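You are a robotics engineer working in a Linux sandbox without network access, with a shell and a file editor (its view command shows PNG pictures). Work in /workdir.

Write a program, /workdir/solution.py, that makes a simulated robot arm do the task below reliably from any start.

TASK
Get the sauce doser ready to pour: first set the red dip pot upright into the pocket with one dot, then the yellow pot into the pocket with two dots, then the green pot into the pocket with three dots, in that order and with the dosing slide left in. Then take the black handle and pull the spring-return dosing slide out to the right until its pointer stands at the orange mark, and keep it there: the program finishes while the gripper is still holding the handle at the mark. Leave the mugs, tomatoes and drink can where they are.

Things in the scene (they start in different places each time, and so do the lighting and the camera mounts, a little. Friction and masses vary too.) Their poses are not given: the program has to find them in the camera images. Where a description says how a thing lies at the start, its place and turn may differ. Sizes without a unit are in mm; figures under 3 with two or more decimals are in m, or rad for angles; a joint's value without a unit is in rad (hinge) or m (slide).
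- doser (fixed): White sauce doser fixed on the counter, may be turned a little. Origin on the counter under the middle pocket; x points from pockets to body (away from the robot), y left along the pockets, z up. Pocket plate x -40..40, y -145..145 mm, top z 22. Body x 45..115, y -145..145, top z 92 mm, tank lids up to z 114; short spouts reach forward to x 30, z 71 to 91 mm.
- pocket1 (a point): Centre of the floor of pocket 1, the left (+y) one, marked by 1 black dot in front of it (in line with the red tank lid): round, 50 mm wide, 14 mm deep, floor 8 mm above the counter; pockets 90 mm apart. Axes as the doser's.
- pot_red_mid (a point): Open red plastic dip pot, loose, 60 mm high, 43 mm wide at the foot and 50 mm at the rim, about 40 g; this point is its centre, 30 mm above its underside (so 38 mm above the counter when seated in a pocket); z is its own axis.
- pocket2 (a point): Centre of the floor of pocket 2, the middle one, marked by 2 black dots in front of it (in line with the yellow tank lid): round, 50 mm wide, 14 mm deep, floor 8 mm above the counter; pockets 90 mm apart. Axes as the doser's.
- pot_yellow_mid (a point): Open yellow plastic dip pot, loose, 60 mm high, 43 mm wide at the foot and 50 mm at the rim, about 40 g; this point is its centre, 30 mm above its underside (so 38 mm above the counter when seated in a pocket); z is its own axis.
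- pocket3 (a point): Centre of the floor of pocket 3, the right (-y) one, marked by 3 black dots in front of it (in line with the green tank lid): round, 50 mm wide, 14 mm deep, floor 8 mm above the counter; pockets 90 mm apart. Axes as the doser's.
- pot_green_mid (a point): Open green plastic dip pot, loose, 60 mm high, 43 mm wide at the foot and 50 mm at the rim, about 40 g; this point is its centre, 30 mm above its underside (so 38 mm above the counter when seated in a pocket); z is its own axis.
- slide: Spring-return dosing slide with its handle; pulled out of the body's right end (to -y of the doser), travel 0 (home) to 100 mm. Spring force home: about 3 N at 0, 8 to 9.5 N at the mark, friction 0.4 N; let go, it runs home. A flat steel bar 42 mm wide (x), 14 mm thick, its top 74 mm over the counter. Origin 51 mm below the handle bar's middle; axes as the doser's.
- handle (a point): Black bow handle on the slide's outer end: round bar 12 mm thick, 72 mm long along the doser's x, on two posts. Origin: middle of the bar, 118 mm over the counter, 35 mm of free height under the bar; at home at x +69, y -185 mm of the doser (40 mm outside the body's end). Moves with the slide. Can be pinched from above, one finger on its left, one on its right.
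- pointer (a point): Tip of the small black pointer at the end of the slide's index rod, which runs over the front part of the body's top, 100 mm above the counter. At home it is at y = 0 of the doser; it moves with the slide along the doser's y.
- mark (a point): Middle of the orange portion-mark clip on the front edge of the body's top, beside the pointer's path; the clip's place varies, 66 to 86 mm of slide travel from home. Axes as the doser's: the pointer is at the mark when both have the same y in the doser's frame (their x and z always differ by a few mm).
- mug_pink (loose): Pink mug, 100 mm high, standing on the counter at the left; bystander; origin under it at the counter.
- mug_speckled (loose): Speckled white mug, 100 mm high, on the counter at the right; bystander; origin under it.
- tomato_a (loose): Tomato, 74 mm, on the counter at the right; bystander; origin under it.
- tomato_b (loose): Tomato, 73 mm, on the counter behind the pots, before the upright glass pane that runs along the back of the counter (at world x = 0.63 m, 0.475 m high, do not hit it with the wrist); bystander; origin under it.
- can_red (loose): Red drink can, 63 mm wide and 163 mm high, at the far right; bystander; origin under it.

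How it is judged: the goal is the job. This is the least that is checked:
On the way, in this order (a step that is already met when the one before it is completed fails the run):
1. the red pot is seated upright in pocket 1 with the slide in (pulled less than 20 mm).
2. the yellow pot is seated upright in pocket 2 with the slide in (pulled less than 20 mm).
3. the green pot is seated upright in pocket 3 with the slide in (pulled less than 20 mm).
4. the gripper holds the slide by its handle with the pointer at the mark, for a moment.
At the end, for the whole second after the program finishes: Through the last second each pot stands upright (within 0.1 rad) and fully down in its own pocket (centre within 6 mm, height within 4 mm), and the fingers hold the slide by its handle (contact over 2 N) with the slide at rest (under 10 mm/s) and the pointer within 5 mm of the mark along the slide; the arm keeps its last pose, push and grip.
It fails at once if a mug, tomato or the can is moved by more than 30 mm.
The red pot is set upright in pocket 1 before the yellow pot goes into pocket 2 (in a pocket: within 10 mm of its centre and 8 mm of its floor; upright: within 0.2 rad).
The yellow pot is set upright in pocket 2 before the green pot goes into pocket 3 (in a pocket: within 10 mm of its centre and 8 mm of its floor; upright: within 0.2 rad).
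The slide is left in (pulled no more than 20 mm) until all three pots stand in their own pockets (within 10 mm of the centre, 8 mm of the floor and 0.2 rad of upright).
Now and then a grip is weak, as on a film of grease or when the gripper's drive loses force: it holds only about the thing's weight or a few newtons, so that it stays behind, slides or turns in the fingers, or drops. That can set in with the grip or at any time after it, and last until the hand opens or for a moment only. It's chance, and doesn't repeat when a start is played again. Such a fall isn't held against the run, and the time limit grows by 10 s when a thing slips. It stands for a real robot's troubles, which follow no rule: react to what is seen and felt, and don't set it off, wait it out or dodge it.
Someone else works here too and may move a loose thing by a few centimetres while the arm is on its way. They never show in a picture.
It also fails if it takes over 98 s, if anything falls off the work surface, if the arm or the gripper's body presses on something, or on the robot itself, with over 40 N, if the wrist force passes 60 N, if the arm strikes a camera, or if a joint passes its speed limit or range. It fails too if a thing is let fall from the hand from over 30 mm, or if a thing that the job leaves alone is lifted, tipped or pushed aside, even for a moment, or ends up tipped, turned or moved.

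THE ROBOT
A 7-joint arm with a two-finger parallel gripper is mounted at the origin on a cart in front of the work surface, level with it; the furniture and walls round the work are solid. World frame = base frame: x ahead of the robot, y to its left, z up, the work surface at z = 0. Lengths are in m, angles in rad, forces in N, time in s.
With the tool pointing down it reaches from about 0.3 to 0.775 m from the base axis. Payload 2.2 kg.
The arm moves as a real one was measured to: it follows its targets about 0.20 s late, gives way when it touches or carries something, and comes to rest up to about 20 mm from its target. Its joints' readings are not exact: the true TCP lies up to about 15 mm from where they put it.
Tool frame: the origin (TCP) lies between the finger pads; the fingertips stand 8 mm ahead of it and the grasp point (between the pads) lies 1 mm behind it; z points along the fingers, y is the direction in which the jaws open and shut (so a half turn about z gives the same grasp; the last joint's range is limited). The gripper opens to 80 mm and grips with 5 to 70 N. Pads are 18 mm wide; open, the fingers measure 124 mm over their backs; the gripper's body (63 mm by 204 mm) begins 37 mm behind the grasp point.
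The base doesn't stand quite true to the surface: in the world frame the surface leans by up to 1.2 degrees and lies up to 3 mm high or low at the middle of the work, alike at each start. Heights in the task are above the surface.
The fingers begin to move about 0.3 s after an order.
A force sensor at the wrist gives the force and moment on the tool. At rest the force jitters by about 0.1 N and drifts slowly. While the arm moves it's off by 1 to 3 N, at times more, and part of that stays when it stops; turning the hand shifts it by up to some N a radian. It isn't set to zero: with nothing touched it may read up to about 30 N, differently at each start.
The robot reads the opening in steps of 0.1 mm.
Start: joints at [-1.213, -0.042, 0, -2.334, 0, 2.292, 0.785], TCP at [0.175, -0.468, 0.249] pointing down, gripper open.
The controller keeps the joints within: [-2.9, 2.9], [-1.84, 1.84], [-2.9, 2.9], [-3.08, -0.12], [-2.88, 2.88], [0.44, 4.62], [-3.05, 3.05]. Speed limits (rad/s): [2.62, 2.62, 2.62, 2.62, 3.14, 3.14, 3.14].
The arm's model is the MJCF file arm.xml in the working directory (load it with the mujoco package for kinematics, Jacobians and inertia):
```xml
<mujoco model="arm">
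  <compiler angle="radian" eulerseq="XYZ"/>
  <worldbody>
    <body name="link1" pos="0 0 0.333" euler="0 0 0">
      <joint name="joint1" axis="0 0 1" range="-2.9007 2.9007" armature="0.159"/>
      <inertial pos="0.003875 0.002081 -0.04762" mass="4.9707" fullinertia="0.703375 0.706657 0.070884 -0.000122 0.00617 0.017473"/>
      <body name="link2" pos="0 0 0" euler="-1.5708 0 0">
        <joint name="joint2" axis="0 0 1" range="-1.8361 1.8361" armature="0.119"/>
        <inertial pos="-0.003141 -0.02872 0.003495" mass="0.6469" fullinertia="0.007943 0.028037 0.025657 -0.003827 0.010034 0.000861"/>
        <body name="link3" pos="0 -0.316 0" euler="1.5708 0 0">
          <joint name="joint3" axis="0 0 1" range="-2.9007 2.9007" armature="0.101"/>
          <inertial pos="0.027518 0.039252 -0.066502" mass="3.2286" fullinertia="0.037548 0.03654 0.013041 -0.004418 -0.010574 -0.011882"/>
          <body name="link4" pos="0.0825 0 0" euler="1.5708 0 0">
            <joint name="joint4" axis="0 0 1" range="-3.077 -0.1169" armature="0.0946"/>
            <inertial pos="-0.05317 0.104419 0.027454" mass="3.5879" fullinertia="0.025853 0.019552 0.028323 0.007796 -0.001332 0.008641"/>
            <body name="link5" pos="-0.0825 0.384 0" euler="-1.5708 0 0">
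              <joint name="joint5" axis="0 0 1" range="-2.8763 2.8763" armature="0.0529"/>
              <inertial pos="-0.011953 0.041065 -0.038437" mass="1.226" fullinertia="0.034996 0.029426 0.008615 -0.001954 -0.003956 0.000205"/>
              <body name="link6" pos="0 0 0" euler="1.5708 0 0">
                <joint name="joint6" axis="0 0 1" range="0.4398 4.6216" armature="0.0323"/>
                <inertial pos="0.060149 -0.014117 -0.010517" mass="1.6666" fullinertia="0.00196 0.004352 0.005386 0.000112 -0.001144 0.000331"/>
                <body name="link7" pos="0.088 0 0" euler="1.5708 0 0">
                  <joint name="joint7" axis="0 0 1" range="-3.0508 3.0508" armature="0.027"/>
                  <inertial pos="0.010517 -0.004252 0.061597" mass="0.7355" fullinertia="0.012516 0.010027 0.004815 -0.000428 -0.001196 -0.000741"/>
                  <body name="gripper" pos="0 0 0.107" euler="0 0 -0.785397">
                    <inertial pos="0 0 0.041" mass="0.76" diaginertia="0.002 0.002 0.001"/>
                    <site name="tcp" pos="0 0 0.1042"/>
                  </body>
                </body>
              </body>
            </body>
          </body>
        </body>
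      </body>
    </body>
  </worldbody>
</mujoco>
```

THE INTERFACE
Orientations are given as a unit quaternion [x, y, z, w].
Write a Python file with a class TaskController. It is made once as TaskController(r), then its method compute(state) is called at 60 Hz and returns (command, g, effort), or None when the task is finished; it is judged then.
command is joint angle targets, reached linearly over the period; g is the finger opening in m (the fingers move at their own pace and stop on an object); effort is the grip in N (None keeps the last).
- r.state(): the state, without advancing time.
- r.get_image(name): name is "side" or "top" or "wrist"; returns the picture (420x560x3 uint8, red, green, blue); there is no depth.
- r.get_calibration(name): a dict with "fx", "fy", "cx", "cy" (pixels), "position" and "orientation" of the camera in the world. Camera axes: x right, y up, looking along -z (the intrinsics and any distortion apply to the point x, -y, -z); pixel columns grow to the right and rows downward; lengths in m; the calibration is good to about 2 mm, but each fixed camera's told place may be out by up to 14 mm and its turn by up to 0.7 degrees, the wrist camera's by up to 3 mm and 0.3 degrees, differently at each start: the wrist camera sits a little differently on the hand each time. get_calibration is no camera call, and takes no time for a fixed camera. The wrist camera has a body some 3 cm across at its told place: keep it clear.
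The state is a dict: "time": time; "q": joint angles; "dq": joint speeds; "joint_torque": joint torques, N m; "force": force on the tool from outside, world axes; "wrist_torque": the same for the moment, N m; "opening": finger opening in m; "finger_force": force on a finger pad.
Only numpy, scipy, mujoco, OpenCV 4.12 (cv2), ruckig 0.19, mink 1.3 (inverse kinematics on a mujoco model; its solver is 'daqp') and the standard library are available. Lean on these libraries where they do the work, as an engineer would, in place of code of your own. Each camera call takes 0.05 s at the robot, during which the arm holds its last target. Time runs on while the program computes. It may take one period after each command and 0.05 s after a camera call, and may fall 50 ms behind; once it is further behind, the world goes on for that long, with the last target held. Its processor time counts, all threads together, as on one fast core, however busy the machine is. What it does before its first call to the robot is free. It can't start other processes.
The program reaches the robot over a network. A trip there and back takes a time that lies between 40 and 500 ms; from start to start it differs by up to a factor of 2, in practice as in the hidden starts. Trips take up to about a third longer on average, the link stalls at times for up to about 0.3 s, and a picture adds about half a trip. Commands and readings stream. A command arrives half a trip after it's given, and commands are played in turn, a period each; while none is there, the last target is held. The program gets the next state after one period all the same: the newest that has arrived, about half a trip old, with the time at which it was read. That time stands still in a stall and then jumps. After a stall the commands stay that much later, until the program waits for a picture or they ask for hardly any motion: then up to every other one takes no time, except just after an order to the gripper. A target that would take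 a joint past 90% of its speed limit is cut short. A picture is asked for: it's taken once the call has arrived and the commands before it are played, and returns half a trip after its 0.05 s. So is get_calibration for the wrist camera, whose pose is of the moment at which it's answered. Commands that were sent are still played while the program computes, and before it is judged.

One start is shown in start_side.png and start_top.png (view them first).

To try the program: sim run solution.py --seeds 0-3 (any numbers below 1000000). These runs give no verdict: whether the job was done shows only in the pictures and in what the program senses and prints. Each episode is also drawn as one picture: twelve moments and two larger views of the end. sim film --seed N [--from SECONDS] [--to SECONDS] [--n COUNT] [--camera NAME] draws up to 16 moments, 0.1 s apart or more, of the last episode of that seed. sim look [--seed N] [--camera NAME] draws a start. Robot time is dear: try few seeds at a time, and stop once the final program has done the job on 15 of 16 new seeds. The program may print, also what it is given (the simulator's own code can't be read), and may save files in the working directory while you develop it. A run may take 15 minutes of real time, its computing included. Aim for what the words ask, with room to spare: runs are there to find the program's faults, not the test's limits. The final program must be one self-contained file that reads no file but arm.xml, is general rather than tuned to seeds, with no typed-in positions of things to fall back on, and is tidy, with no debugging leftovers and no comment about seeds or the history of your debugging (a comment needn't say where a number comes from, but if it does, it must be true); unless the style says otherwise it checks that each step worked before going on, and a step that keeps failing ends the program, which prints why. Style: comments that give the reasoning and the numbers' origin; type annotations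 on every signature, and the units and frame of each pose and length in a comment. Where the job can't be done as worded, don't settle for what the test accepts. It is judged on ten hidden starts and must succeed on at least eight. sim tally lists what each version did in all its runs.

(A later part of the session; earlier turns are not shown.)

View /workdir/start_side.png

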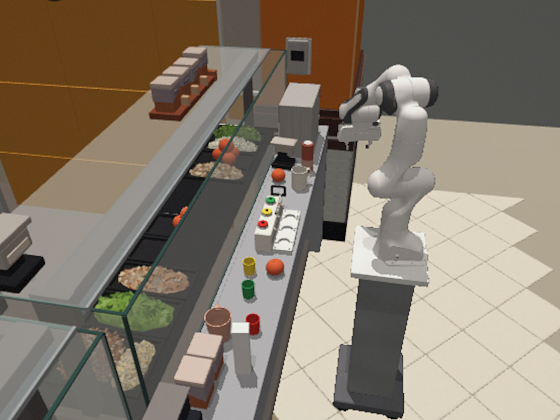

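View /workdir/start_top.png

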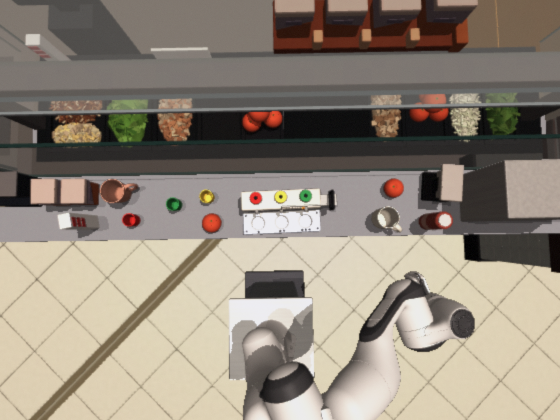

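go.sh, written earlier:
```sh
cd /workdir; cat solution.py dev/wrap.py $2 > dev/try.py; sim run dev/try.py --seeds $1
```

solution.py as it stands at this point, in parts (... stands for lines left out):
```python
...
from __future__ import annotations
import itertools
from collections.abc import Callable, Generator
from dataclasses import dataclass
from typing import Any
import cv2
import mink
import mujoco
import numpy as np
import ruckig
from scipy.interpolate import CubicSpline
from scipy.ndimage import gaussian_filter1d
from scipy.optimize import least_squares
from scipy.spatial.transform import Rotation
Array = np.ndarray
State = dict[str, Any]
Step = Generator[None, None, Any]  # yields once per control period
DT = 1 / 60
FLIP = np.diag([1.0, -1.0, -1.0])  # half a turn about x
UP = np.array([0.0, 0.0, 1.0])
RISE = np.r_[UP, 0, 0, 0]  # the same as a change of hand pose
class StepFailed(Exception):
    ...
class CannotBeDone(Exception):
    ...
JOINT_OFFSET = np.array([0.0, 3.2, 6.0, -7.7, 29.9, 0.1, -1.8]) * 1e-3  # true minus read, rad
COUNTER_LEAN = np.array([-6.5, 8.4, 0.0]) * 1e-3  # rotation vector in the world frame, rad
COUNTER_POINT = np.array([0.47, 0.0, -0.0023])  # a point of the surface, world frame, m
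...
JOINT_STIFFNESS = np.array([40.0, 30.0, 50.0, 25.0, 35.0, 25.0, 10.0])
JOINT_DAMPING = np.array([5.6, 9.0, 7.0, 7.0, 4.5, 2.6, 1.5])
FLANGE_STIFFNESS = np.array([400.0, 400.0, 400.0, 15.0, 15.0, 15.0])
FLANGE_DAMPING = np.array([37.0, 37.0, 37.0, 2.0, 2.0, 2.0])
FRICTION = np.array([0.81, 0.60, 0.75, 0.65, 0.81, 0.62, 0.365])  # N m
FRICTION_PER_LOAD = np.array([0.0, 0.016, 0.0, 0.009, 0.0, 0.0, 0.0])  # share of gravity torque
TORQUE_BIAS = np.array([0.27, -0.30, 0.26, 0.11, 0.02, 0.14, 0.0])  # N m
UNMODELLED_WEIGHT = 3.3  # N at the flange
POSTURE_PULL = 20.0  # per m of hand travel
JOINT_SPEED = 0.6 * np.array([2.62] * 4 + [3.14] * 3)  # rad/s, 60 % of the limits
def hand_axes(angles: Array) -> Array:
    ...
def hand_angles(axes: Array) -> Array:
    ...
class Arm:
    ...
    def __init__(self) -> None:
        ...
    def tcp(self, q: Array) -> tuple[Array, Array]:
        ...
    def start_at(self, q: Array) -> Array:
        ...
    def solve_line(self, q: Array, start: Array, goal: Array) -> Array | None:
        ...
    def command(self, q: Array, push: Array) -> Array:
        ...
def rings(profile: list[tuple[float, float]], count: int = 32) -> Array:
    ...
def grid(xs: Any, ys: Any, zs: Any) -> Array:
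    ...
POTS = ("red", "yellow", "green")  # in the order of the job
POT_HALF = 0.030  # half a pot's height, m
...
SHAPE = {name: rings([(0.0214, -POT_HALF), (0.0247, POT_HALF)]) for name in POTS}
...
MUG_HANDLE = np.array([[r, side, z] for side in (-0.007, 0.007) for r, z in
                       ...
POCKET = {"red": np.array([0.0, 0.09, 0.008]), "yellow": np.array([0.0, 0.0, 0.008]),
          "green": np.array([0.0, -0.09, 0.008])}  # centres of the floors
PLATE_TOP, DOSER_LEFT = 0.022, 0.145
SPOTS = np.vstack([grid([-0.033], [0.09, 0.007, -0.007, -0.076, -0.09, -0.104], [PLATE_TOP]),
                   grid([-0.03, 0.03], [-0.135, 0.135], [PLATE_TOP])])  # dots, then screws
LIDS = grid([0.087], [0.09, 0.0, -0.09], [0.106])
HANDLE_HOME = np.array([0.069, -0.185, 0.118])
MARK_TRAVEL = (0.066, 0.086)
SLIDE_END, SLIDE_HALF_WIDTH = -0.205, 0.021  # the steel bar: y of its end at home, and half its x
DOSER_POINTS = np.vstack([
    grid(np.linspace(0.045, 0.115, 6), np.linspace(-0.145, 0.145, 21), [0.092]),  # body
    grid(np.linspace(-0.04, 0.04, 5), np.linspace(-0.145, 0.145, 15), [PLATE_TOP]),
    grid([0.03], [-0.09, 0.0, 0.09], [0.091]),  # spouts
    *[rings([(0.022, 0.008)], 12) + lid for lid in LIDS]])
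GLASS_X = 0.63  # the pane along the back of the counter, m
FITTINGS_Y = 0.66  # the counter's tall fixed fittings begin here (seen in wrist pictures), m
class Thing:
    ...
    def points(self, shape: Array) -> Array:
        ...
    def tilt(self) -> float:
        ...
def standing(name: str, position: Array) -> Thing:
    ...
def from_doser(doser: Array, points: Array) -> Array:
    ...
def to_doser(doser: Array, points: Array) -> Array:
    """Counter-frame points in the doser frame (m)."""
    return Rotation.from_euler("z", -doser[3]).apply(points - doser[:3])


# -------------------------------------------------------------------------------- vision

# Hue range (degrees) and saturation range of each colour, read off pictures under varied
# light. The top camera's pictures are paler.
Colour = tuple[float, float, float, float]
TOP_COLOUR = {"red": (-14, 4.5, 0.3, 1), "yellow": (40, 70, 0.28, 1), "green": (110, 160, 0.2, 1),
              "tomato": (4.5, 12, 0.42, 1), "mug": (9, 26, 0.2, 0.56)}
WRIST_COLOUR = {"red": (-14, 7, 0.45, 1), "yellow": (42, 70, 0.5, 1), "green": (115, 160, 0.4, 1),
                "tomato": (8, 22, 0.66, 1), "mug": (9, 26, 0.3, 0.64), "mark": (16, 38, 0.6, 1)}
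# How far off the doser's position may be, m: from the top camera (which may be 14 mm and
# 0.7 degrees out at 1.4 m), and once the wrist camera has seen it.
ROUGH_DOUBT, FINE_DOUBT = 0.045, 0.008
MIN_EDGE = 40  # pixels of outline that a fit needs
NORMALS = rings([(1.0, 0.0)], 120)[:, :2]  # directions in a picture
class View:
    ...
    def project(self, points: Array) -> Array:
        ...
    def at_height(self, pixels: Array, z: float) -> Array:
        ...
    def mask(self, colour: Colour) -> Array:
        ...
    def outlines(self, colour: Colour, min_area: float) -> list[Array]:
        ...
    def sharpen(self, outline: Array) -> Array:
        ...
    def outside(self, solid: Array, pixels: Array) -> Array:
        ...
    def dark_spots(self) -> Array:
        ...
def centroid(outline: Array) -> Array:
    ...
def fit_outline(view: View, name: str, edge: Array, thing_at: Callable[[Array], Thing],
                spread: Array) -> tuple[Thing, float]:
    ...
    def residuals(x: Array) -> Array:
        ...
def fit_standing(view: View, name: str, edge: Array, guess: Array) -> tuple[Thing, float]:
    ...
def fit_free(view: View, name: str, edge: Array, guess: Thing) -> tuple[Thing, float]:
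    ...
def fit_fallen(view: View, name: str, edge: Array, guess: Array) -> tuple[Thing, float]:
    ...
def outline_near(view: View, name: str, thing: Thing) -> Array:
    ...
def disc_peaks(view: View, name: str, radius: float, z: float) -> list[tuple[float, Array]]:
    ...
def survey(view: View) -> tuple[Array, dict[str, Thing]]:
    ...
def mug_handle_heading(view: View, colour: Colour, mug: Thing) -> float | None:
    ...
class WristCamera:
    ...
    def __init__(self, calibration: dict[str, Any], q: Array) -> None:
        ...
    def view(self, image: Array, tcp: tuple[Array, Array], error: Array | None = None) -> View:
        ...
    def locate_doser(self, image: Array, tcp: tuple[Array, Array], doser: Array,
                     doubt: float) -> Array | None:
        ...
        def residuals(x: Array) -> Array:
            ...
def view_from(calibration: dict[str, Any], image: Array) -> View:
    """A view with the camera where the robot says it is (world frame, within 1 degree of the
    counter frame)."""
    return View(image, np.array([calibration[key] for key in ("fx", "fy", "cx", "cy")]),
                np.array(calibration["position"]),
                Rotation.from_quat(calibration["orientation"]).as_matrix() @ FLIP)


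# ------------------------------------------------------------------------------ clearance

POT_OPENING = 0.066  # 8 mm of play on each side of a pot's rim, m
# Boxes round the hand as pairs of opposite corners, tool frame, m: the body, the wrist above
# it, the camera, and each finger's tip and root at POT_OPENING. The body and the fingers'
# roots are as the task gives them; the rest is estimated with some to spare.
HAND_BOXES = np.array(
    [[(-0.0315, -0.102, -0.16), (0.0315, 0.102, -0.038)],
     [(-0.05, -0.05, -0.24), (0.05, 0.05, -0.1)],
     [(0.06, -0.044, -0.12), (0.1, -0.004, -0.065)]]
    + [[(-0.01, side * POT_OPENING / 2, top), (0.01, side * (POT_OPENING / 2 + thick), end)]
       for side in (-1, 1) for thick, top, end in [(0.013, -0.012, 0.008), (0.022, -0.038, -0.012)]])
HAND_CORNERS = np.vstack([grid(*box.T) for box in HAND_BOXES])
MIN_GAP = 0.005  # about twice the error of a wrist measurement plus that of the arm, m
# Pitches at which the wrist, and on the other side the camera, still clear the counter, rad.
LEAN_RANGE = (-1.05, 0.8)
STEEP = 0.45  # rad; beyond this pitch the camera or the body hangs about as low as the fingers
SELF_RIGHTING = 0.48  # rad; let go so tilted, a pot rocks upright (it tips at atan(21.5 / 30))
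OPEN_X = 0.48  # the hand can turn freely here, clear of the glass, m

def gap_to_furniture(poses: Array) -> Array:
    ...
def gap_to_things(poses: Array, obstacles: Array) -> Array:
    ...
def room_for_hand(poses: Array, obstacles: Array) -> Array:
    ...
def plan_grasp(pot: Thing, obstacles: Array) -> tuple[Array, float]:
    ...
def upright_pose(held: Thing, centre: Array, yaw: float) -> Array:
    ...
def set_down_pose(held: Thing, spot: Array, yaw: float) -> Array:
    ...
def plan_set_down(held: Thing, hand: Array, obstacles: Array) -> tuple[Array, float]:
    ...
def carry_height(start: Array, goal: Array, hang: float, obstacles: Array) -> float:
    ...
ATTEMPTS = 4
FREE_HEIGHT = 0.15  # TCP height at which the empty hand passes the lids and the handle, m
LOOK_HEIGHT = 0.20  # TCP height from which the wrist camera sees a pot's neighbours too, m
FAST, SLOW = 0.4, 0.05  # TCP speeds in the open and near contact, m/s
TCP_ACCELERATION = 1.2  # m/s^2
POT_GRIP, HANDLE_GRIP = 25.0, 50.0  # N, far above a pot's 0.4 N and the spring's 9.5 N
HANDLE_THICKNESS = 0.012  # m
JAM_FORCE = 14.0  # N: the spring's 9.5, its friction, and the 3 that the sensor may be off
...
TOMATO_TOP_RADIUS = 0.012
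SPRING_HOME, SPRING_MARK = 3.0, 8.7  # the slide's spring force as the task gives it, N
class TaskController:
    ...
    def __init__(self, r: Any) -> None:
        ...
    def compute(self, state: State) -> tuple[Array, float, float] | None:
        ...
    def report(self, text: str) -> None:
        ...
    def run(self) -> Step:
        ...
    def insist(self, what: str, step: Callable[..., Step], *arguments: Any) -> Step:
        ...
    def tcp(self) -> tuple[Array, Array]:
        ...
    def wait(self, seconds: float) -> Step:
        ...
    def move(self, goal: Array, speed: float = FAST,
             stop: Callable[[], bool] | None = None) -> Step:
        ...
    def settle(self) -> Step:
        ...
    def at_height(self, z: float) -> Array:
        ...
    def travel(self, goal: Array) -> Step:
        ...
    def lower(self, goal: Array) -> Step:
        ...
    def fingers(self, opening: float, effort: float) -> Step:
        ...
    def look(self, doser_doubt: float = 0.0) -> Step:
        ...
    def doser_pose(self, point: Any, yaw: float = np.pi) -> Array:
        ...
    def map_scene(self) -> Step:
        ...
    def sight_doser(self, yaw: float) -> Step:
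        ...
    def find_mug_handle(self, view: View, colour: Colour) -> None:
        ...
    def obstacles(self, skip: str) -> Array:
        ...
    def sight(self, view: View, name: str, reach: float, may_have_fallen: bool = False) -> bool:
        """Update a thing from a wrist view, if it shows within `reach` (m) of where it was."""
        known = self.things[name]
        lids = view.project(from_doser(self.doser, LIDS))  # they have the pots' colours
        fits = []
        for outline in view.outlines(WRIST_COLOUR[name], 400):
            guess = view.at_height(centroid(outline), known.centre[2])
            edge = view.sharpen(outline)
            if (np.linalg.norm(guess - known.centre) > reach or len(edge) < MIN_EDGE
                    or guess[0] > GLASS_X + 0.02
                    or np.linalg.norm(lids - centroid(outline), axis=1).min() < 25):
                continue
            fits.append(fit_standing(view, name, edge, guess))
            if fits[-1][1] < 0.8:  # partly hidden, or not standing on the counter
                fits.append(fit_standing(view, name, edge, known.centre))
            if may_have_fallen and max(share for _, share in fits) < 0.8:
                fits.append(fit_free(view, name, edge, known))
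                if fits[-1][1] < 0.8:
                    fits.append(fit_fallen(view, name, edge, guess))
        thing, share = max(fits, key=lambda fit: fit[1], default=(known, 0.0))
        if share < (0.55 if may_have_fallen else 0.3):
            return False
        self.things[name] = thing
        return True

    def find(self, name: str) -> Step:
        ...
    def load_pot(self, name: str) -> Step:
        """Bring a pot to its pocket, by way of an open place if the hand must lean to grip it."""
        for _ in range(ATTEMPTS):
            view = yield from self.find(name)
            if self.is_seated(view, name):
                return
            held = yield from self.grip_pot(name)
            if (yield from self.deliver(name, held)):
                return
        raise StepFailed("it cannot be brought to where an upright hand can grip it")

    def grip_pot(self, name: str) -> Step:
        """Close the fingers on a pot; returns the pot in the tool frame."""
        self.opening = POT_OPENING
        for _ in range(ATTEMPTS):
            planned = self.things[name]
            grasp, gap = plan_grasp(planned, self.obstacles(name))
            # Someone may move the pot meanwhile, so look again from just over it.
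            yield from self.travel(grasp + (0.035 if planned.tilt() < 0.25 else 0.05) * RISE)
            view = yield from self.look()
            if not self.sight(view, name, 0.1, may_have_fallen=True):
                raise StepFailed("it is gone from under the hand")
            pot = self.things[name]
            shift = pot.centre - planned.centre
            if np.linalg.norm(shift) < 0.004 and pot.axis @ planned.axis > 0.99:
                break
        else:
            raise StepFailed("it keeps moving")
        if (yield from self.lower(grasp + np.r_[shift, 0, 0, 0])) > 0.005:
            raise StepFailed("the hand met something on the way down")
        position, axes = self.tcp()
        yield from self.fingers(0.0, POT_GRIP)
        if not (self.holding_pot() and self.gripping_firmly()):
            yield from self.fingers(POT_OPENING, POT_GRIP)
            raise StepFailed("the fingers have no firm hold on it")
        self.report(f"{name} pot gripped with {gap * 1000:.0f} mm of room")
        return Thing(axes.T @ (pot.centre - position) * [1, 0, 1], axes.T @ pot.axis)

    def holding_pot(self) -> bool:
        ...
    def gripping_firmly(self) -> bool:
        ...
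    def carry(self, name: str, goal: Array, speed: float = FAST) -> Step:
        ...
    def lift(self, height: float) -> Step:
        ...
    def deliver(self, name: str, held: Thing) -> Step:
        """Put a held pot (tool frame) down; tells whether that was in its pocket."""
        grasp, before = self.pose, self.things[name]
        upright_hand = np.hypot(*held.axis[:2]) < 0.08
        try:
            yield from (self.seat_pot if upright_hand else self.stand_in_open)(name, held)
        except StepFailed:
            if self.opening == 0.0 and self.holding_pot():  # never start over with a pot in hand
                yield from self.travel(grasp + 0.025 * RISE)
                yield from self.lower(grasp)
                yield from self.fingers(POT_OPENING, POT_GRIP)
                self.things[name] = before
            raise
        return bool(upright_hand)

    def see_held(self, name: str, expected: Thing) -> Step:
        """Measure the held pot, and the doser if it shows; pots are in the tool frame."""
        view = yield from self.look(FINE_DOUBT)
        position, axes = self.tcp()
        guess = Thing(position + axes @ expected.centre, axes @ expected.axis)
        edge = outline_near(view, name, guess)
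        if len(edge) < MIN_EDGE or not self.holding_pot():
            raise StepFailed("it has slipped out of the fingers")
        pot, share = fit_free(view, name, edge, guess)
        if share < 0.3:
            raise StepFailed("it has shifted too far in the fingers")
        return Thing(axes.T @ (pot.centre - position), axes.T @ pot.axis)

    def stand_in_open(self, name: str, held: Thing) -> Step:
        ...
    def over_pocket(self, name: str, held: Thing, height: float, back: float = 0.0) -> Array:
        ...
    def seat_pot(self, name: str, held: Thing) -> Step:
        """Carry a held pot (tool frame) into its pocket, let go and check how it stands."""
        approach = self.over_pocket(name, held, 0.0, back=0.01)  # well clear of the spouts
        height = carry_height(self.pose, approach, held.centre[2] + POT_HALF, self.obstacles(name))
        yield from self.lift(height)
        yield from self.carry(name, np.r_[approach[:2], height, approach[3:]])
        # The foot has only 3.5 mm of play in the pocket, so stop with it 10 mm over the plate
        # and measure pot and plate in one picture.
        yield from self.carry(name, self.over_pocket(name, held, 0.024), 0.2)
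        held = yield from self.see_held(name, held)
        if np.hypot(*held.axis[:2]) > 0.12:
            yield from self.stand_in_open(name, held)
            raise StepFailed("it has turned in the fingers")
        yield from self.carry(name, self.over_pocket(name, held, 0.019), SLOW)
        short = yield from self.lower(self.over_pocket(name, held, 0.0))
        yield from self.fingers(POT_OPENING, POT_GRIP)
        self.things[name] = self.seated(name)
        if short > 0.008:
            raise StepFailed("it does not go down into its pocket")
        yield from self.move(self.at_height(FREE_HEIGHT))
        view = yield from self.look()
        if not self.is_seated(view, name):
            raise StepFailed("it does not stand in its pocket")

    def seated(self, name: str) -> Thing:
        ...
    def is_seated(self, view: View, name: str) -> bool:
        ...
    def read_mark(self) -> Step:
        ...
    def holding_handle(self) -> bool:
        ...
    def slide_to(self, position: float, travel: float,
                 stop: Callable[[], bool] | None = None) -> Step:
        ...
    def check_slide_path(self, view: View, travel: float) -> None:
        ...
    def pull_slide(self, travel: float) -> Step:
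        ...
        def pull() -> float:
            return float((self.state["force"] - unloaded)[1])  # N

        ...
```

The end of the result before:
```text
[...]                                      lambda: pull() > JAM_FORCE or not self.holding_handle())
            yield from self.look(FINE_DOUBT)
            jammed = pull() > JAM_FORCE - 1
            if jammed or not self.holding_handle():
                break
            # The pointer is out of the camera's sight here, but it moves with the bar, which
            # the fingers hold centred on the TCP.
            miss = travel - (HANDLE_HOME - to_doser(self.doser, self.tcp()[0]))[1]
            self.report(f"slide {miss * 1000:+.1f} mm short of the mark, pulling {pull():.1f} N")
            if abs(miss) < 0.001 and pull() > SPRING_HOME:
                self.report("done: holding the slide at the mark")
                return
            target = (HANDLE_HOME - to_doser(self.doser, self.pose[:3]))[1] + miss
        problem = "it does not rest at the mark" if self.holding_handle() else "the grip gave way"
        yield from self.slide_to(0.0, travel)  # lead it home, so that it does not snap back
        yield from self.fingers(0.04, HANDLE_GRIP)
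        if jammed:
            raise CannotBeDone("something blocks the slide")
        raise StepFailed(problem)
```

```bash
cd /workdir; python - <<'E'
s=open('solution.py').read()
s=s.replace('''       for side in (-1, 1) for thick, top, end in [(0.013, -0.012, 0.008), (0.022, -0.038, -0.012)]])''','''       for side in (-1, 1)
       for thick, top, end in [(0.013, -0.012, 0.008), (0.022, -0.038, -0.012)]])''')
s=s.replace("MIN_GAP = 0.005  # about twice the error of a wrist measurement plus that of the arm, m","MIN_GAP = 0.005  # m; a wrist measurement and the arm are each good to 1 or 2 mm")
s=s.replace('''                yield from self.travel(grasp + 0.025 * RISE)
''','''                yield from self.move(self.at_height(LOOK_HEIGHT))
                yield from self.travel(np.r_[grasp[:2], LOOK_HEIGHT, grasp[3:]])
                yield from self.move(grasp + 0.025 * RISE)
''')
s=s.replace('''in the tool frame."""
        self.opening = POT_OPENING
        for _''','''in the tool frame."""
        for _''')
s=s.replace('''must lean to grip it."""
        for _''','''must lean to grip it."""
        self.opening = POT_OPENING
        for _''')
s=s.replace('''                fits.append(fit_free(view, name, edge, known))
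                if fits[-1][1] < 0.8:
                    fits.append(fit_fallen(view, name, edge, guess))
''','''                pot, share = fit_free(view, name, edge, known)
                if share < 0.85:
                    pot, share = fit_fallen(view, name, edge, guess)
                if 0.015 < pot.centre[2] < 0.15:  # on the counter or the doser
                    fits.append((pot, 0.85 * share))  # a freer fit must be clearly better
''').replace("(0.55 if may_have_fallen else 0.3)","(0.45 if may_have_fallen else 0.3)")
s=s.replace('''WRIST_COLOUR = {"red": (-14, 7, 0.45, 1), "yellow": (42, 70, 0.5, 1), "green": (115, 160, 0.4, 1),''','''WRIST_COLOUR = {"red": (-14, 7, 0.38, 1), "yellow": (42, 70, 0.45, 1), "green": (115, 160, 0.34, 1),''').replace('"mark": (16, 38, 0.6, 1)','"mark": (16, 38, 0.45, 1)')
s=s.replace("            return float((self.state[\"force\"] - unloaded)[1])  # N","            \"\"\"How hard the slide pulls back on the hand, N along the counter's y.\"\"\"\n            return float((self.state[\"force\"] - unloaded)[1])")
s=s.replace('''        if (yield from self.lower(grasp + np.r_[shift, 0, 0, 0])) > 0.005:''','''        if (yield from self.lower(grasp + np.r_[shift, 0, 0, 0])) > 0.005:''')
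s=s.replace('''        return Thing(axes.T @ (pot.centre - position) * [1, 0, 1]''','''        # Closing has centred the pot between the jaws, at y = 0.
        return Thing(axes.T @ (pot.centre - position) * [1, 0, 1]''')
s=s.replace('''        if np.hypot(*held.axis[:2]) > 0.12:
''','''        if np.hypot(*held.axis[:2]) > 0.12:  # rad; the arm cannot lean the hand more here
''').replace("upright_hand = np.hypot(*held.axis[:2]) < 0.08\n","upright_hand = np.hypot(*held.axis[:2]) < 0.08  # rad between the pot and the fingers\n")
s=s.replace("# rad; the arm cannot lean the hand more here","# rad; too much lean so near the base")
open('solution.py','w').write(s)
E
awk 'length>100{print FILENAME": "FNR": "length}' solution.py
cat > dev/roll.py <<'E'

_B2=TaskController
class TaskController(_B2):
    def pull_slide(s,t):
        yield from super().pull_slide(t); s.effort=30
        yield from s.move(s.pose+[0,0,0,0,0,-.55]); v=yield from s.look(); print('travel now',(HANDLE_HOME-to_doser(s.doser,s.tcp()[0]))*1000,t)
        cv2.imwrite('dev/roll_%d.png'%s.id,cv2.resize(v.image[:,:,::-1],None,fx=3,fy=3,interpolation=cv2.INTER_CUBIC))
E
bash dev/go.sh 8 dev/roll.py; cp dev/roll_*.png /tmp/a.png
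```

View /tmp/a.png

```text
seed 8: ran (60.12 s, 0.33 s of it while the program computed)
  peaks (forces smoothed over 0.04 s; joint_speed as a share of its limit): {'wrist_N': 10.22, 'joint_speed': 0.61}; upsets: ['pot_red was moved 16 mm at 5.7 s']
  printed:
    id 223 delay 0.22499999999999998
     10.4 s  red pot gripped with 16 mm of room
     16.9 s  red pot is seated, 0.7 mm off centre
     22.8 s  yellow pot gripped with 13 mm of room
     29.2 s  yellow pot is seated, 0.6 mm off centre
     34.5 s  green pot gripped with 39 mm of room
     38.3 s  seating the green pot: the grip gave way
     43.7 s  green pot gripped with 39 mm of room
     50.0 s  green pot is seated, 0.3 mm off centre
     51.1 s  red pot is seated, 1.0 mm off centre
     51.1 s  yellow pot is seated, 0.5 mm off centre
     51.1 s  green pot is seated, 0.6 mm off centre
     51.1 s  mark at 78.5 mm of travel
     56.6 s  slide +1.8 mm short of the mark, pulling 9.1 N
     57.2 s  slide +0.5 mm short of the mark, pulling 9.5 N
     57.2 s  done: holding the slide at the mark
    travel now [-0.72189991 80.27601242  2.09833886] 0.07846401804301396
seed 8 drawn, picture: /workdir/pics/film_35_8.png
1 run
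```

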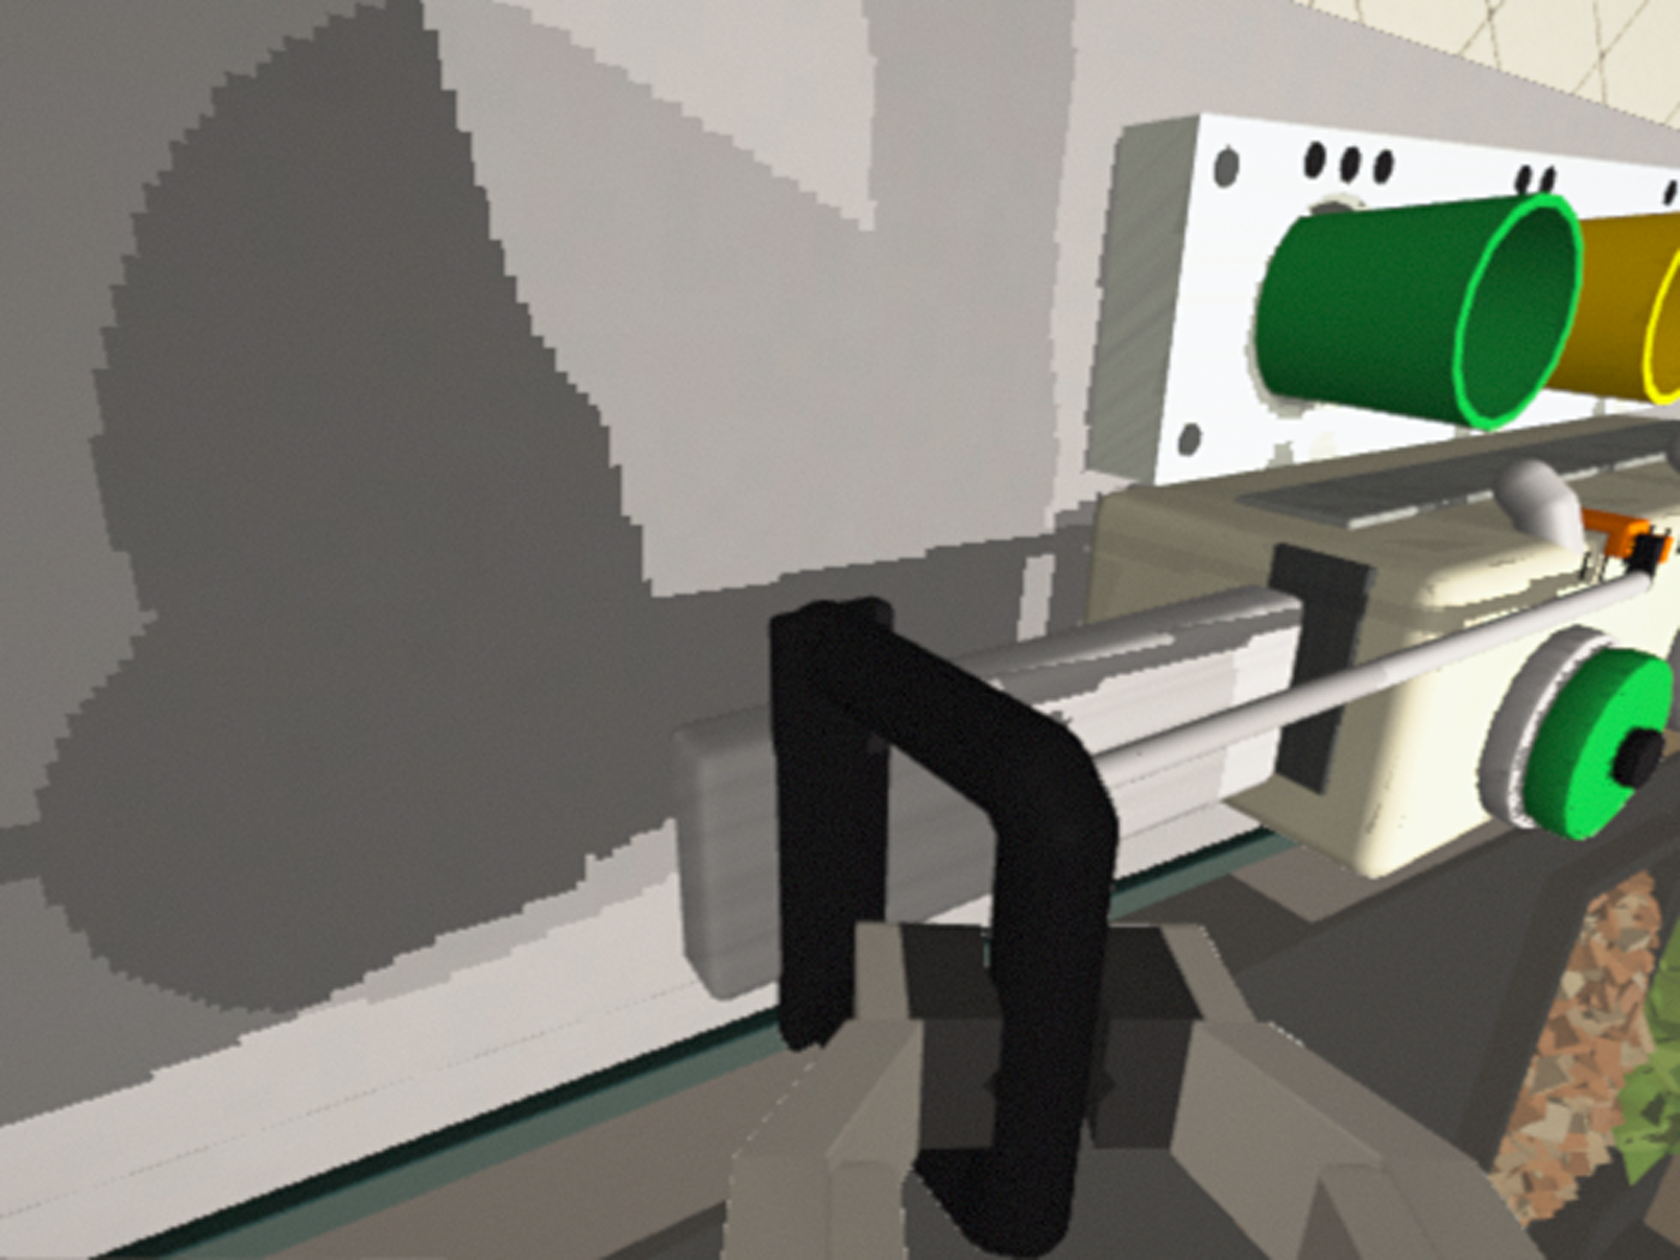

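```bash
cd /workdir && cat solution.py | sed -n 1,420p
```

```bash
cd /workdir && sed -n 421,830p solution.py
```

```bash
cd /workdir && sed -n '831,$p' solution.py
```

```bash
cd /workdir && sim run solution.py --seeds 1000-1003 2>&1 | tail -80
```

```text
"""Load the sauce doser with three pots, then hold its dosing slide at the mark.

The top camera gives a rough map. The wrist camera measures everything that is touched,
just before it is touched, and checks each step afterwards.

Units are m, rad, N and s unless a comment says otherwise. Frames:
  counter  the world frame, levelled so that the counter's surface is z = 0 (the default)
  doser    origin under the middle pocket, x towards the body, y left, z up
  tool     origin at the TCP, z along the fingers, y along the jaws, the camera on the +x side
A hand "pose" is [x, y, z, yaw, pitch, roll]: the TCP in the counter frame, and ZYX Euler angles
away from pointing straight down. At a yaw of pi the camera is on the robot's side of the hand,
and a positive pitch leans the hand towards the camera.
"""
from __future__ import annotations

import itertools
from collections.abc import Callable, Generator
from dataclasses import dataclass
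from typing import Any

import cv2
import mink
import mujoco
import numpy as np
import ruckig
from scipy.interpolate import CubicSpline
from scipy.ndimage import gaussian_filter1d
from scipy.optimize import least_squares
from scipy.spatial.transform import Rotation

Array = np.ndarray
State = dict[str, Any]
Step = Generator[None, None, Any]  # yields once per control period

DT = 1 / 60
FLIP = np.diag([1.0, -1.0, -1.0])  # half a turn about x
UP = np.array([0.0, 0.0, 1.0])
RISE = np.r_[UP, 0, 0, 0]  # the same as a change of hand pose


class StepFailed(Exception):
    """A check showed that a step did not work."""


class CannotBeDone(Exception):
    """Going on would disturb something that must be left alone, so no retry is made."""


# ------------------------------------------------------------------------------ the arm

# Fitted to wrist pictures of the doser from many arm poses; alike in every start measured.
JOINT_OFFSET = np.array([0.0, 3.2, 6.0, -7.7, 29.9, 0.1, -1.8]) * 1e-3  # true minus read, rad
COUNTER_LEAN = np.array([-6.5, 8.4, 0.0]) * 1e-3  # rotation vector in the world frame, rad
COUNTER_POINT = np.array([0.47, 0.0, -0.0023])  # a point of the surface, world frame, m

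# The drives act as springs and dampers in the joints and at the flange. These values were
# fitted to joint torques logged in free motion, then rounded (SI units; the damping of joints
# 3 and 5 is an estimate).
JOINT_STIFFNESS = np.array([40.0, 30.0, 50.0, 25.0, 35.0, 25.0, 10.0])
JOINT_DAMPING = np.array([5.6, 9.0, 7.0, 7.0, 4.5, 2.6, 1.5])
FLANGE_STIFFNESS = np.array([400.0, 400.0, 400.0, 15.0, 15.0, 15.0])
FLANGE_DAMPING = np.array([37.0, 37.0, 37.0, 2.0, 2.0, 2.0])
FRICTION = np.array([0.81, 0.60, 0.75, 0.65, 0.81, 0.62, 0.365])  # N m
FRICTION_PER_LOAD = np.array([0.0, 0.016, 0.0, 0.009, 0.0, 0.0, 0.0])  # share of gravity torque
TORQUE_BIAS = np.array([0.27, -0.30, 0.26, 0.11, 0.02, 0.14, 0.0])  # N m
UNMODELLED_WEIGHT = 3.3  # N at the flange
POSTURE_PULL = 20.0  # per m of hand travel
JOINT_SPEED = 0.6 * np.array([2.62] * 4 + [3.14] * 3)  # rad/s, 60 % of the limits


def hand_axes(angles: Array) -> Array:
    """Tool axes in the counter frame for [yaw, pitch, roll] (rad); takes stacks too."""
    return Rotation.from_euler("ZYX", angles).as_matrix() @ FLIP


def hand_angles(axes: Array) -> Array:
    """[yaw, pitch, roll] (rad) of tool axes, yaw in the range that joint 7 can turn through."""
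    angles = Rotation.from_matrix(axes @ FLIP).as_euler("ZYX")
    angles[0] = (angles[0] + np.pi / 2) % (2 * np.pi) - np.pi / 2
    return angles


class Arm:
    """Kinematics in the counter frame, and the joint targets that make the soft arm track."""

    def __init__(self) -> None:
        self.model = mujoco.MjModel.from_xml_path("arm.xml")
        level = Rotation.from_rotvec(-COUNTER_LEAN)
        base = self.model.body("link1")
        base.pos = level.apply(base.pos - COUNTER_POINT) + COUNTER_POINT * [1, 1, 0]
        base.quat = np.roll(level.as_quat(), 1)
        self.data = mujoco.MjData(self.model)
        self.solver = mink.Configuration(self.model)
        self.tcp_task = mink.FrameTask("tcp", "site", position_cost=1.0, orientation_cost=0.3)
        self.posture_task = mink.PostureTask(self.model, cost=[0, 0, 1e-3, 0, 1.5e-3, 0, 3e-3])
        self.limits = [mink.ConfigurationLimit(self.model, min_distance_from_limits=0.08)]
        self.planned = np.zeros(7)  # true joint angles last commanded, rad
        self.velocity = np.zeros(7)  # planned, rad/s
        self.direction = np.zeros(7)  # the way each joint last moved, -1..1

    def tcp(self, q: Array) -> tuple[Array, Array]:
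        """TCP position (m) and tool axes in the counter frame for joint readings q (rad)."""
        self.data.qpos[:] = q + JOINT_OFFSET
        mujoco.mj_kinematics(self.model, self.data)
        return self.data.site_xpos[0].copy(), self.data.site_xmat[0].reshape(3, 3).copy()

    def start_at(self, q: Array) -> Array:
        """Start planning from joint readings q (rad); returns the hand's pose."""
        self.planned = q + JOINT_OFFSET
        position, axes = self.tcp(q)
        return np.r_[position, hand_angles(axes)]

    def solve_line(self, q: Array, start: Array, goal: Array) -> Array | None:
        """True joint angles (rad) at even steps along the straight line between two hand poses,
        beginning at q; None if the arm cannot follow it.

        Close to the base, pointing down, joints 1, 3, 5 and 7 are all nearly vertical and the
        arm is close to singular. So each step moves the joints as little as it can, and only
        a gentle pull keeps joints 3 and 5 near zero and joint 7 away from its ends.
        """
        length = np.linalg.norm((goal - start) * [1, 1, 1, 0.2, 0.3, 0.3])  # m, turns included
        count = int(length / 0.015) + 3
        path = [q]
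        self.solver.update(q)
        for pose in np.linspace(start, goal, count + 1)[1:]:
            self.tcp_task.set_target(mink.SE3.from_rotation_and_translation(
                mink.SO3.from_matrix(hand_axes(pose[3:])), pose[:3]))
            self.posture_task.set_target(np.r_[np.zeros(6), np.clip(path[-1][6], -2.4, 2.4)])
            self.posture_task.gain = POSTURE_PULL * length / count
            for tasks in ([self.tcp_task, self.posture_task], [self.tcp_task]):
                self.solver.integrate_inplace(mink.solve_ik(
                    self.solver, tasks, 1.0, "daqp", damping=2e-6, limits=self.limits), 1.0)
            if np.abs(self.tcp_task.compute_error(self.solver)).max() > 0.002:
                return None
            path.append(self.solver.q)
        return np.array(path)

    def command(self, q: Array, push: Array) -> Array:
        """Joint targets (rad) for true angles q, with the TCP pushing by `push` (N, counter).

        Sent plain angles, the arm sticks up to 10 mm short. So the target leads the plan by
        the stretch that its springs need to overcome friction, damping and load.
        """
        before, self.planned = self.planned, q
        velocity = (q - before) / DT
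        acceleration, self.velocity = (velocity - self.velocity) / DT, velocity
        # Friction turns over after 0.4 mrad of reverse travel, spread over several periods.
        self.direction = np.clip(self.direction + np.clip((q - before) / 2e-4, -0.3, 0.3), -1, 1)

        self.data.qpos[:] = q
        mujoco.mj_forward(self.model, self.data)
        flange, tip, inertial = np.zeros((6, 7)), np.zeros((3, 7)), np.zeros(7)
        mujoco.mj_jacBody(self.model, self.data, flange[:3], flange[3:],
                          self.model.body("gripper").id)
        mujoco.mj_jacSite(self.model, self.data, tip, None, 0)
        mujoco.mj_mulM(self.model, self.data, inertial, acceleration)
        damping = JOINT_DAMPING * velocity + flange.T @ (FLANGE_DAMPING * (flange @ velocity))
        friction = self.direction * (FRICTION + FRICTION_PER_LOAD * np.abs(self.data.qfrc_bias))
        # Slightly less than full compensation, so that model errors cause no overshoot.
        torque = (0.8 * (damping + inertial) + 0.95 * friction + TORQUE_BIAS
                  + UNMODELLED_WEIGHT * flange[2] + tip.T @ push)
        stiffness = np.diag(JOINT_STIFFNESS) + flange.T @ (FLANGE_STIFFNESS[:, None] * flange)
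        return q - JOINT_OFFSET + np.linalg.solve(stiffness, torque)


# ------------------------------------------------------------------- shapes of the things

def rings(profile: list[tuple[float, float]], count: int = 32) -> Array:
    """Points (m) on a solid of revolution about z, from (radius, z) pairs (m)."""
    a = np.linspace(0, 2 * np.pi, count, endpoint=False)
    return np.vstack([np.c_[r * np.cos(a), r * np.sin(a), np.full(count, z)] for r, z in profile])


def grid(xs: Any, ys: Any, zs: Any) -> Array:
    """Every combination of the given coordinates, one point per row."""
    return np.array(list(itertools.product(xs, ys, zs)))


POTS = ("red", "yellow", "green")  # in the order of the job
POT_HALF = 0.030  # half a pot's height, m
# Shapes about each thing's centre, m, fitted to wrist pictures (a pot is faceted, so on average
# a little thinner than its 50 mm). The mug's handle is outwards, sideways, up from its centre.
SHAPE = {name: rings([(0.0214, -POT_HALF), (0.0247, POT_HALF)]) for name in POTS}
SHAPE["tomato"] = rings([(0.0365 * np.cos(a), 0.032 * np.sin(a))
                         for a in np.radians([-60, -30, -10, 10, 30, 55, 85])], 24)
SHAPE["mug"] = rings([(0.033, -0.049), (0.045, 0.049)])
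MUG_HANDLE = np.array([[r, side, z] for side in (-0.007, 0.007) for r, z in
                       [(0.05, 0.042), (0.06, 0.04), (0.07, 0.037), (0.078, 0.03), (0.083, 0.015)]])

# Doser frame, m. From the task, except for the dots, screws, lid centres and the slide's end,
# which were measured in wrist pictures.
POCKET = {"red": np.array([0.0, 0.09, 0.008]), "yellow": np.array([0.0, 0.0, 0.008]),
          "green": np.array([0.0, -0.09, 0.008])}  # centres of the floors
PLATE_TOP, DOSER_LEFT = 0.022, 0.145
SPOTS = np.vstack([grid([-0.033], [0.09, 0.007, -0.007, -0.076, -0.09, -0.104], [PLATE_TOP]),
                   grid([-0.03, 0.03], [-0.135, 0.135], [PLATE_TOP])])  # dots, then screws
LIDS = grid([0.087], [0.09, 0.0, -0.09], [0.106])
HANDLE_HOME = np.array([0.069, -0.185, 0.118])
MARK_TRAVEL = (0.066, 0.086)
SLIDE_END, SLIDE_HALF_WIDTH = -0.205, 0.021  # the steel bar: y of its end at home, and half its x
DOSER_POINTS = np.vstack([
    grid(np.linspace(0.045, 0.115, 6), np.linspace(-0.145, 0.145, 21), [0.092]),  # body
    grid(np.linspace(-0.04, 0.04, 5), np.linspace(-0.145, 0.145, 15), [PLATE_TOP]),
    grid([0.03], [-0.09, 0.0, 0.09], [0.091]),  # spouts
    *[rings([(0.022, 0.008)], 12) + lid for lid in LIDS]])
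GLASS_X = 0.63  # the pane along the back of the counter, m
FITTINGS_Y = 0.66  # the counter's tall fixed fittings begin here (seen in wrist pictures), m


@dataclass
class Thing:
    """A loose thing: its centre (m) and the unit vector along its own axis, counter frame."""
    centre: Array
    axis: Array

    def points(self, shape: Array) -> Array:
        """The points of `shape` (m, about the thing's centre) in the counter frame."""
        side = np.array([1.0, 0, 0] if abs(self.axis[0]) < 0.8 else [0, 1.0, 0])
        side -= self.axis * (side @ self.axis)
        side /= np.linalg.norm(side)
        return shape @ np.array([side, np.cross(self.axis, side), self.axis]) + self.centre

    def tilt(self) -> float:
        """Angle from upright, rad."""
        return float(np.arccos(np.clip(self.axis[2], -1, 1)))


def standing(name: str, position: Array) -> Thing:
    """The named thing upright on the counter at position[:2] (m)."""
    return Thing(np.r_[position[:2], SHAPE[name][:, 2].max()], UP)


def from_doser(doser: Array, points: Array) -> Array:
    """Doser-frame points in the counter frame (m); `doser` is [x, y, z, yaw] (m, rad)."""
    return Rotation.from_euler("z", doser[3]).apply(points) + doser[:3]


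def to_doser(doser: Array, points: Array) -> Array:
    """Counter-frame points in the doser frame (m)."""
    return Rotation.from_euler("z", -doser[3]).apply(points - doser[:3])


# -------------------------------------------------------------------------------- vision

# Hue range (degrees) and saturation range of each colour, read off pictures under varied
# light. The top camera's pictures are paler.
Colour = tuple[float, float, float, float]
TOP_COLOUR = {"red": (-14, 4.5, 0.3, 1), "yellow": (40, 70, 0.28, 1), "green": (110, 160, 0.2, 1),
              "tomato": (4.5, 12, 0.42, 1), "mug": (9, 26, 0.2, 0.56)}
WRIST_COLOUR = {"red": (-14, 7, 0.38, 1), "yellow": (42, 70, 0.45, 1), "green": (115, 160, 0.34, 1),
                "tomato": (8, 22, 0.66, 1), "mug": (9, 26, 0.3, 0.64), "mark": (16, 38, 0.45, 1)}
# How far off the doser's position may be, m: from the top camera (which may be 14 mm and
# 0.7 degrees out at 1.4 m), and once the wrist camera has seen it.
ROUGH_DOUBT, FINE_DOUBT = 0.045, 0.008
MIN_EDGE = 40  # pixels of outline that a fit needs
NORMALS = rings([(1.0, 0.0)], 120)[:, :2]  # directions in a picture


@dataclass
class View:
    """A picture and the pinhole camera that took it (x right, y down, z ahead)."""
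    image: Array
    lens: Array  # fx, fy, cx, cy in pixels
    position: Array  # counter frame, m
    axes: Array

    def project(self, points: Array) -> Array:
        """Pixels of counter-frame points (m)."""
        local = (points - self.position) @ self.axes
        return local[..., :2] / np.maximum(local[..., 2:], 1e-3) * self.lens[:2] + self.lens[2:]

    def at_height(self, pixels: Array, z: float) -> Array:
        """Counter-frame points (m) where the pixels' rays pass height z (m)."""
        flat = (pixels - self.lens[2:]) / self.lens[:2]
        rays = np.concatenate([flat, np.ones_like(flat[..., :1])], axis=-1) @ self.axes.T
        return self.position + rays * (z - self.position[2]) / rays[..., 2:]

    def mask(self, colour: Colour) -> Array:
        """1 where the picture has the colour."""
        hue, saturation, value = cv2.split(
            cv2.cvtColor(self.image.astype(np.float32), cv2.COLOR_RGB2HSV))
        match = (((hue - colour[0]) % 360 < colour[1] - colour[0]) & (value > 15)
                 & (saturation > colour[2]) & (saturation <= colour[3]))
        return cv2.medianBlur(match.astype(np.uint8), 3)

    def outlines(self, colour: Colour, min_area: float) -> list[Array]:
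        """Outlines (pixels) of the colour's patches that exceed min_area (pixels)."""
        contours, _ = cv2.findContours(self.mask(colour), cv2.RETR_EXTERNAL, cv2.CHAIN_APPROX_NONE)
        return [c[:, 0].astype(np.float32) for c in contours if cv2.contourArea(c) > min_area]

    def sharpen(self, outline: Array) -> Array:
        """Move an outline to where the colour has faded by half, whatever lies behind it."""
        tangent = np.roll(outline, -3, axis=0) - np.roll(outline, 3, axis=0)
        outward = tangent[:, ::-1] * [-1, 1] / (np.linalg.norm(tangent, axis=1)[:, None] + 1e-6)
        steps = np.arange(-1.5, 3.1, 0.5)
        at = (outline[:, None] + steps[:, None] * outward[:, None]).astype(np.float32)
        samples = cv2.remap(self.image, at[..., 0], at[..., 1], cv2.INTER_LINEAR,
                            borderMode=cv2.BORDER_REPLICATE).astype(float)
        chroma = np.ptp(samples, axis=2)
        chroma -= chroma[:, -1:]
        inside = np.clip(chroma / np.maximum(chroma[:, :4].max(axis=1, keepdims=True), 1), 0, 1)
        edge = outline + outward * (0.25 + 0.5 * inside[:, 4:].sum(axis=1, keepdims=True))
        size = np.array(self.image.shape[1::-1])
        return edge[((outline > 1) & (outline < size - 2)).all(axis=1)]  # not the frame's edge

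    def outside(self, solid: Array, pixels: Array) -> Array:
        """How far pixels lie outside the silhouette of the convex solid (points in m)."""
        return (pixels @ NORMALS.T - (self.project(solid) @ NORMALS.T).max(axis=0)).max(axis=1)

    def dark_spots(self) -> Array:
        """Centres (pixels) of small, round, dark patches: the plate's dots and screws."""
        grey = self.image.max(axis=2)
        around = cv2.morphologyEx(grey, cv2.MORPH_CLOSE, np.ones((21, 21), np.uint8))
        found = np.zeros((0, 2))
        for darkness in (0.3, 0.58):  # the stricter level parts a dot from a shadow's edge
            _, _, stats, centres = cv2.connectedComponentsWithStats(
                (grey < darkness * around).astype(np.uint8))
            _, _, w, h, area = stats.T
            found = np.vstack([found, centres[(area > 14) & (area < 400) & (area > 0.62 * w * h)
                                              & (w < 1.7 * h) & (h < 1.7 * w)]])
        return found


def centroid(outline: Array) -> Array:
    """Centre (pixels) of the area inside an outline."""
    moments = cv2.moments(outline)
    return np.array([moments["m10"], moments["m01"]]) / moments["m00"]


def fit_outline(view: View, name: str, edge: Array, thing_at: Callable[[Array], Thing],
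                spread: Array) -> tuple[Thing, float]:
    """Fit a thing's silhouette to edge pixels; returns it and the share of it that is borne out.

    thing_at(x) places the thing, and x is expected within `spread` of zero. The robust loss
    ignores the edges of whatever hides a part of it, such as the fingers.
    """
    few = edge[::max(1, len(edge) // 100)]

    def residuals(x: Array) -> Array:
        return np.r_[view.outside(thing_at(x).points(SHAPE[name]), few), 0.5 * x / spread]

    x = np.zeros(len(spread))
    for scale in (4.0, 0.7):  # pixels: first to catch on, then to be exact
        x = least_squares(residuals, x, loss="cauchy", f_scale=scale, x_scale=spread,
                          max_nfev=15, ftol=1e-3).x
    solid = thing_at(x).points(SHAPE[name])
    hull = cv2.convexHull(view.project(solid).astype(np.float32))
    # An 8-connected outline has about 0.9 pixels per pixel of length.
    share = (np.abs(view.outside(solid, edge)) < 1.3).sum() / (0.9 * cv2.arcLength(hull, True))
    return thing_at(x), float(share)


def fit_standing(view: View, name: str, edge: Array, guess: Array) -> tuple[Thing, float]:
    """Fit a thing standing on the counter near `guess` (m)."""
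    return fit_outline(view, name, edge, lambda x: standing(name, guess[:2] + x), np.full(2, 0.03))


def fit_free(view: View, name: str, edge: Array, guess: Thing) -> tuple[Thing, float]:
    """Fit a pot's position and tilt, starting from `guess`."""
    return fit_outline(
        view, name, edge,
        lambda x: Thing(guess.centre + x[:3], Rotation.from_rotvec(x[3:]).apply(guess.axis)),
        np.array([0.01, 0.01, 0.01, 0.1, 0.1, 0.1]))


def fit_fallen(view: View, name: str, edge: Array, guess: Array) -> tuple[Thing, float]:
    """Fit a pot near `guess` (m) that may stand on the plate, lean, or lie on its side."""
    starts = [Thing(np.r_[guess[:2], POT_HALF + 0.015], UP)]
    starts += [Thing(np.r_[guess[:2], 0.025], axis) for axis in rings([(1.0, 0.0)], 8)]
    pot, _ = max((fit_free(view, name, edge, start) for start in starts), key=lambda fit: fit[1])
    return fit_free(view, name, edge, pot)


def outline_near(view: View, name: str, thing: Thing) -> Array:
    """Edge pixels of the thing's colour within about 15 mm of its expected silhouette."""
    reach = 0.015 * view.lens[0] / np.linalg.norm(thing.centre - view.position)
    edges = [view.sharpen(outline) for outline in view.outlines(WRIST_COLOUR[name], 150)]
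    edge = np.vstack([np.zeros((0, 2)), *edges])
    return edge[np.abs(view.outside(thing.points(SHAPE[name]), edge)) < reach]


def disc_peaks(view: View, name: str, radius: float, z: float) -> list[tuple[float, Array]]:
    """(score, position in m) of round patches of this radius at height z (m), best first."""
    size = radius * view.lens[0] / (view.position[2] - z)
    half = int(size + 4)
    distance = np.hypot(*np.mgrid[-half:half + 1, -half:half + 1])
    disc, ring = distance < size, (distance > size + 1) & (distance < size + 4)
    score = cv2.filter2D(view.mask(TOP_COLOUR[name]).astype(np.float32), -1,
                         disc / disc.sum() - ring / ring.sum())
    score = cv2.GaussianBlur(score, (0, 0), 1.0)
    rows, columns = np.nonzero((score > 0.25) & (score == cv2.dilate(score, np.ones((9, 9)))))
    peaks = [(float(score[v, u]), view.at_height(np.array([u, v]), z))
             for v, u in zip(rows, columns)]
    # Keep what is within the arm's reach and in front of the glass.
    return sorted(((s, p) for s, p in peaks if 0.3 < p[0] < GLASS_X and abs(p[1]) < 0.68),
                  key=lambda peak: -peak[0])


def survey(view: View) -> tuple[Array, dict[str, Thing]]:
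    """Rough doser pose [x, y, z, yaw] (m, rad) and the things on its left, from the top view."""
    best, doser = 0.02, None  # the three lids, in a row, must fit to within 20 mm
    for row in itertools.product(*(disc_peaks(view, name, 0.021, LIDS[0, 2]) for name in POTS)):
        lids = np.array([position for _, position in row])
        along = lids[0] - lids[2]
        pose = np.array([0.0, 0.0, 0.0, np.arctan2(-along[0], along[1])])
        pose[:3] = (lids - from_doser(pose, LIDS)).mean(axis=0)
        misfit = np.linalg.norm(lids - from_doser(pose, LIDS))
        if misfit < best and abs(pose[3]) < 0.4:
            best, doser = misfit, pose
    if doser is None:
        raise StepFailed("the doser's lids are not in the top picture")
    things: dict[str, Thing] = {}
    for name, shape in SHAPE.items():
        # Seen at a slant, a thing looks about a tenth wider than it is.
        for _, position in disc_peaks(view, name, 1.1 * shape[:, 0].max(), shape[:, 2].max()):
            # In glare a tomato has the mug's colour, so no place is given out twice.
            taken = any(np.linalg.norm(position - t.centre) < 0.04 for t in things.values())
            if to_doser(doser, position)[1] > DOSER_LEFT and not taken:
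                things[name] = standing(name, position)
                break
```

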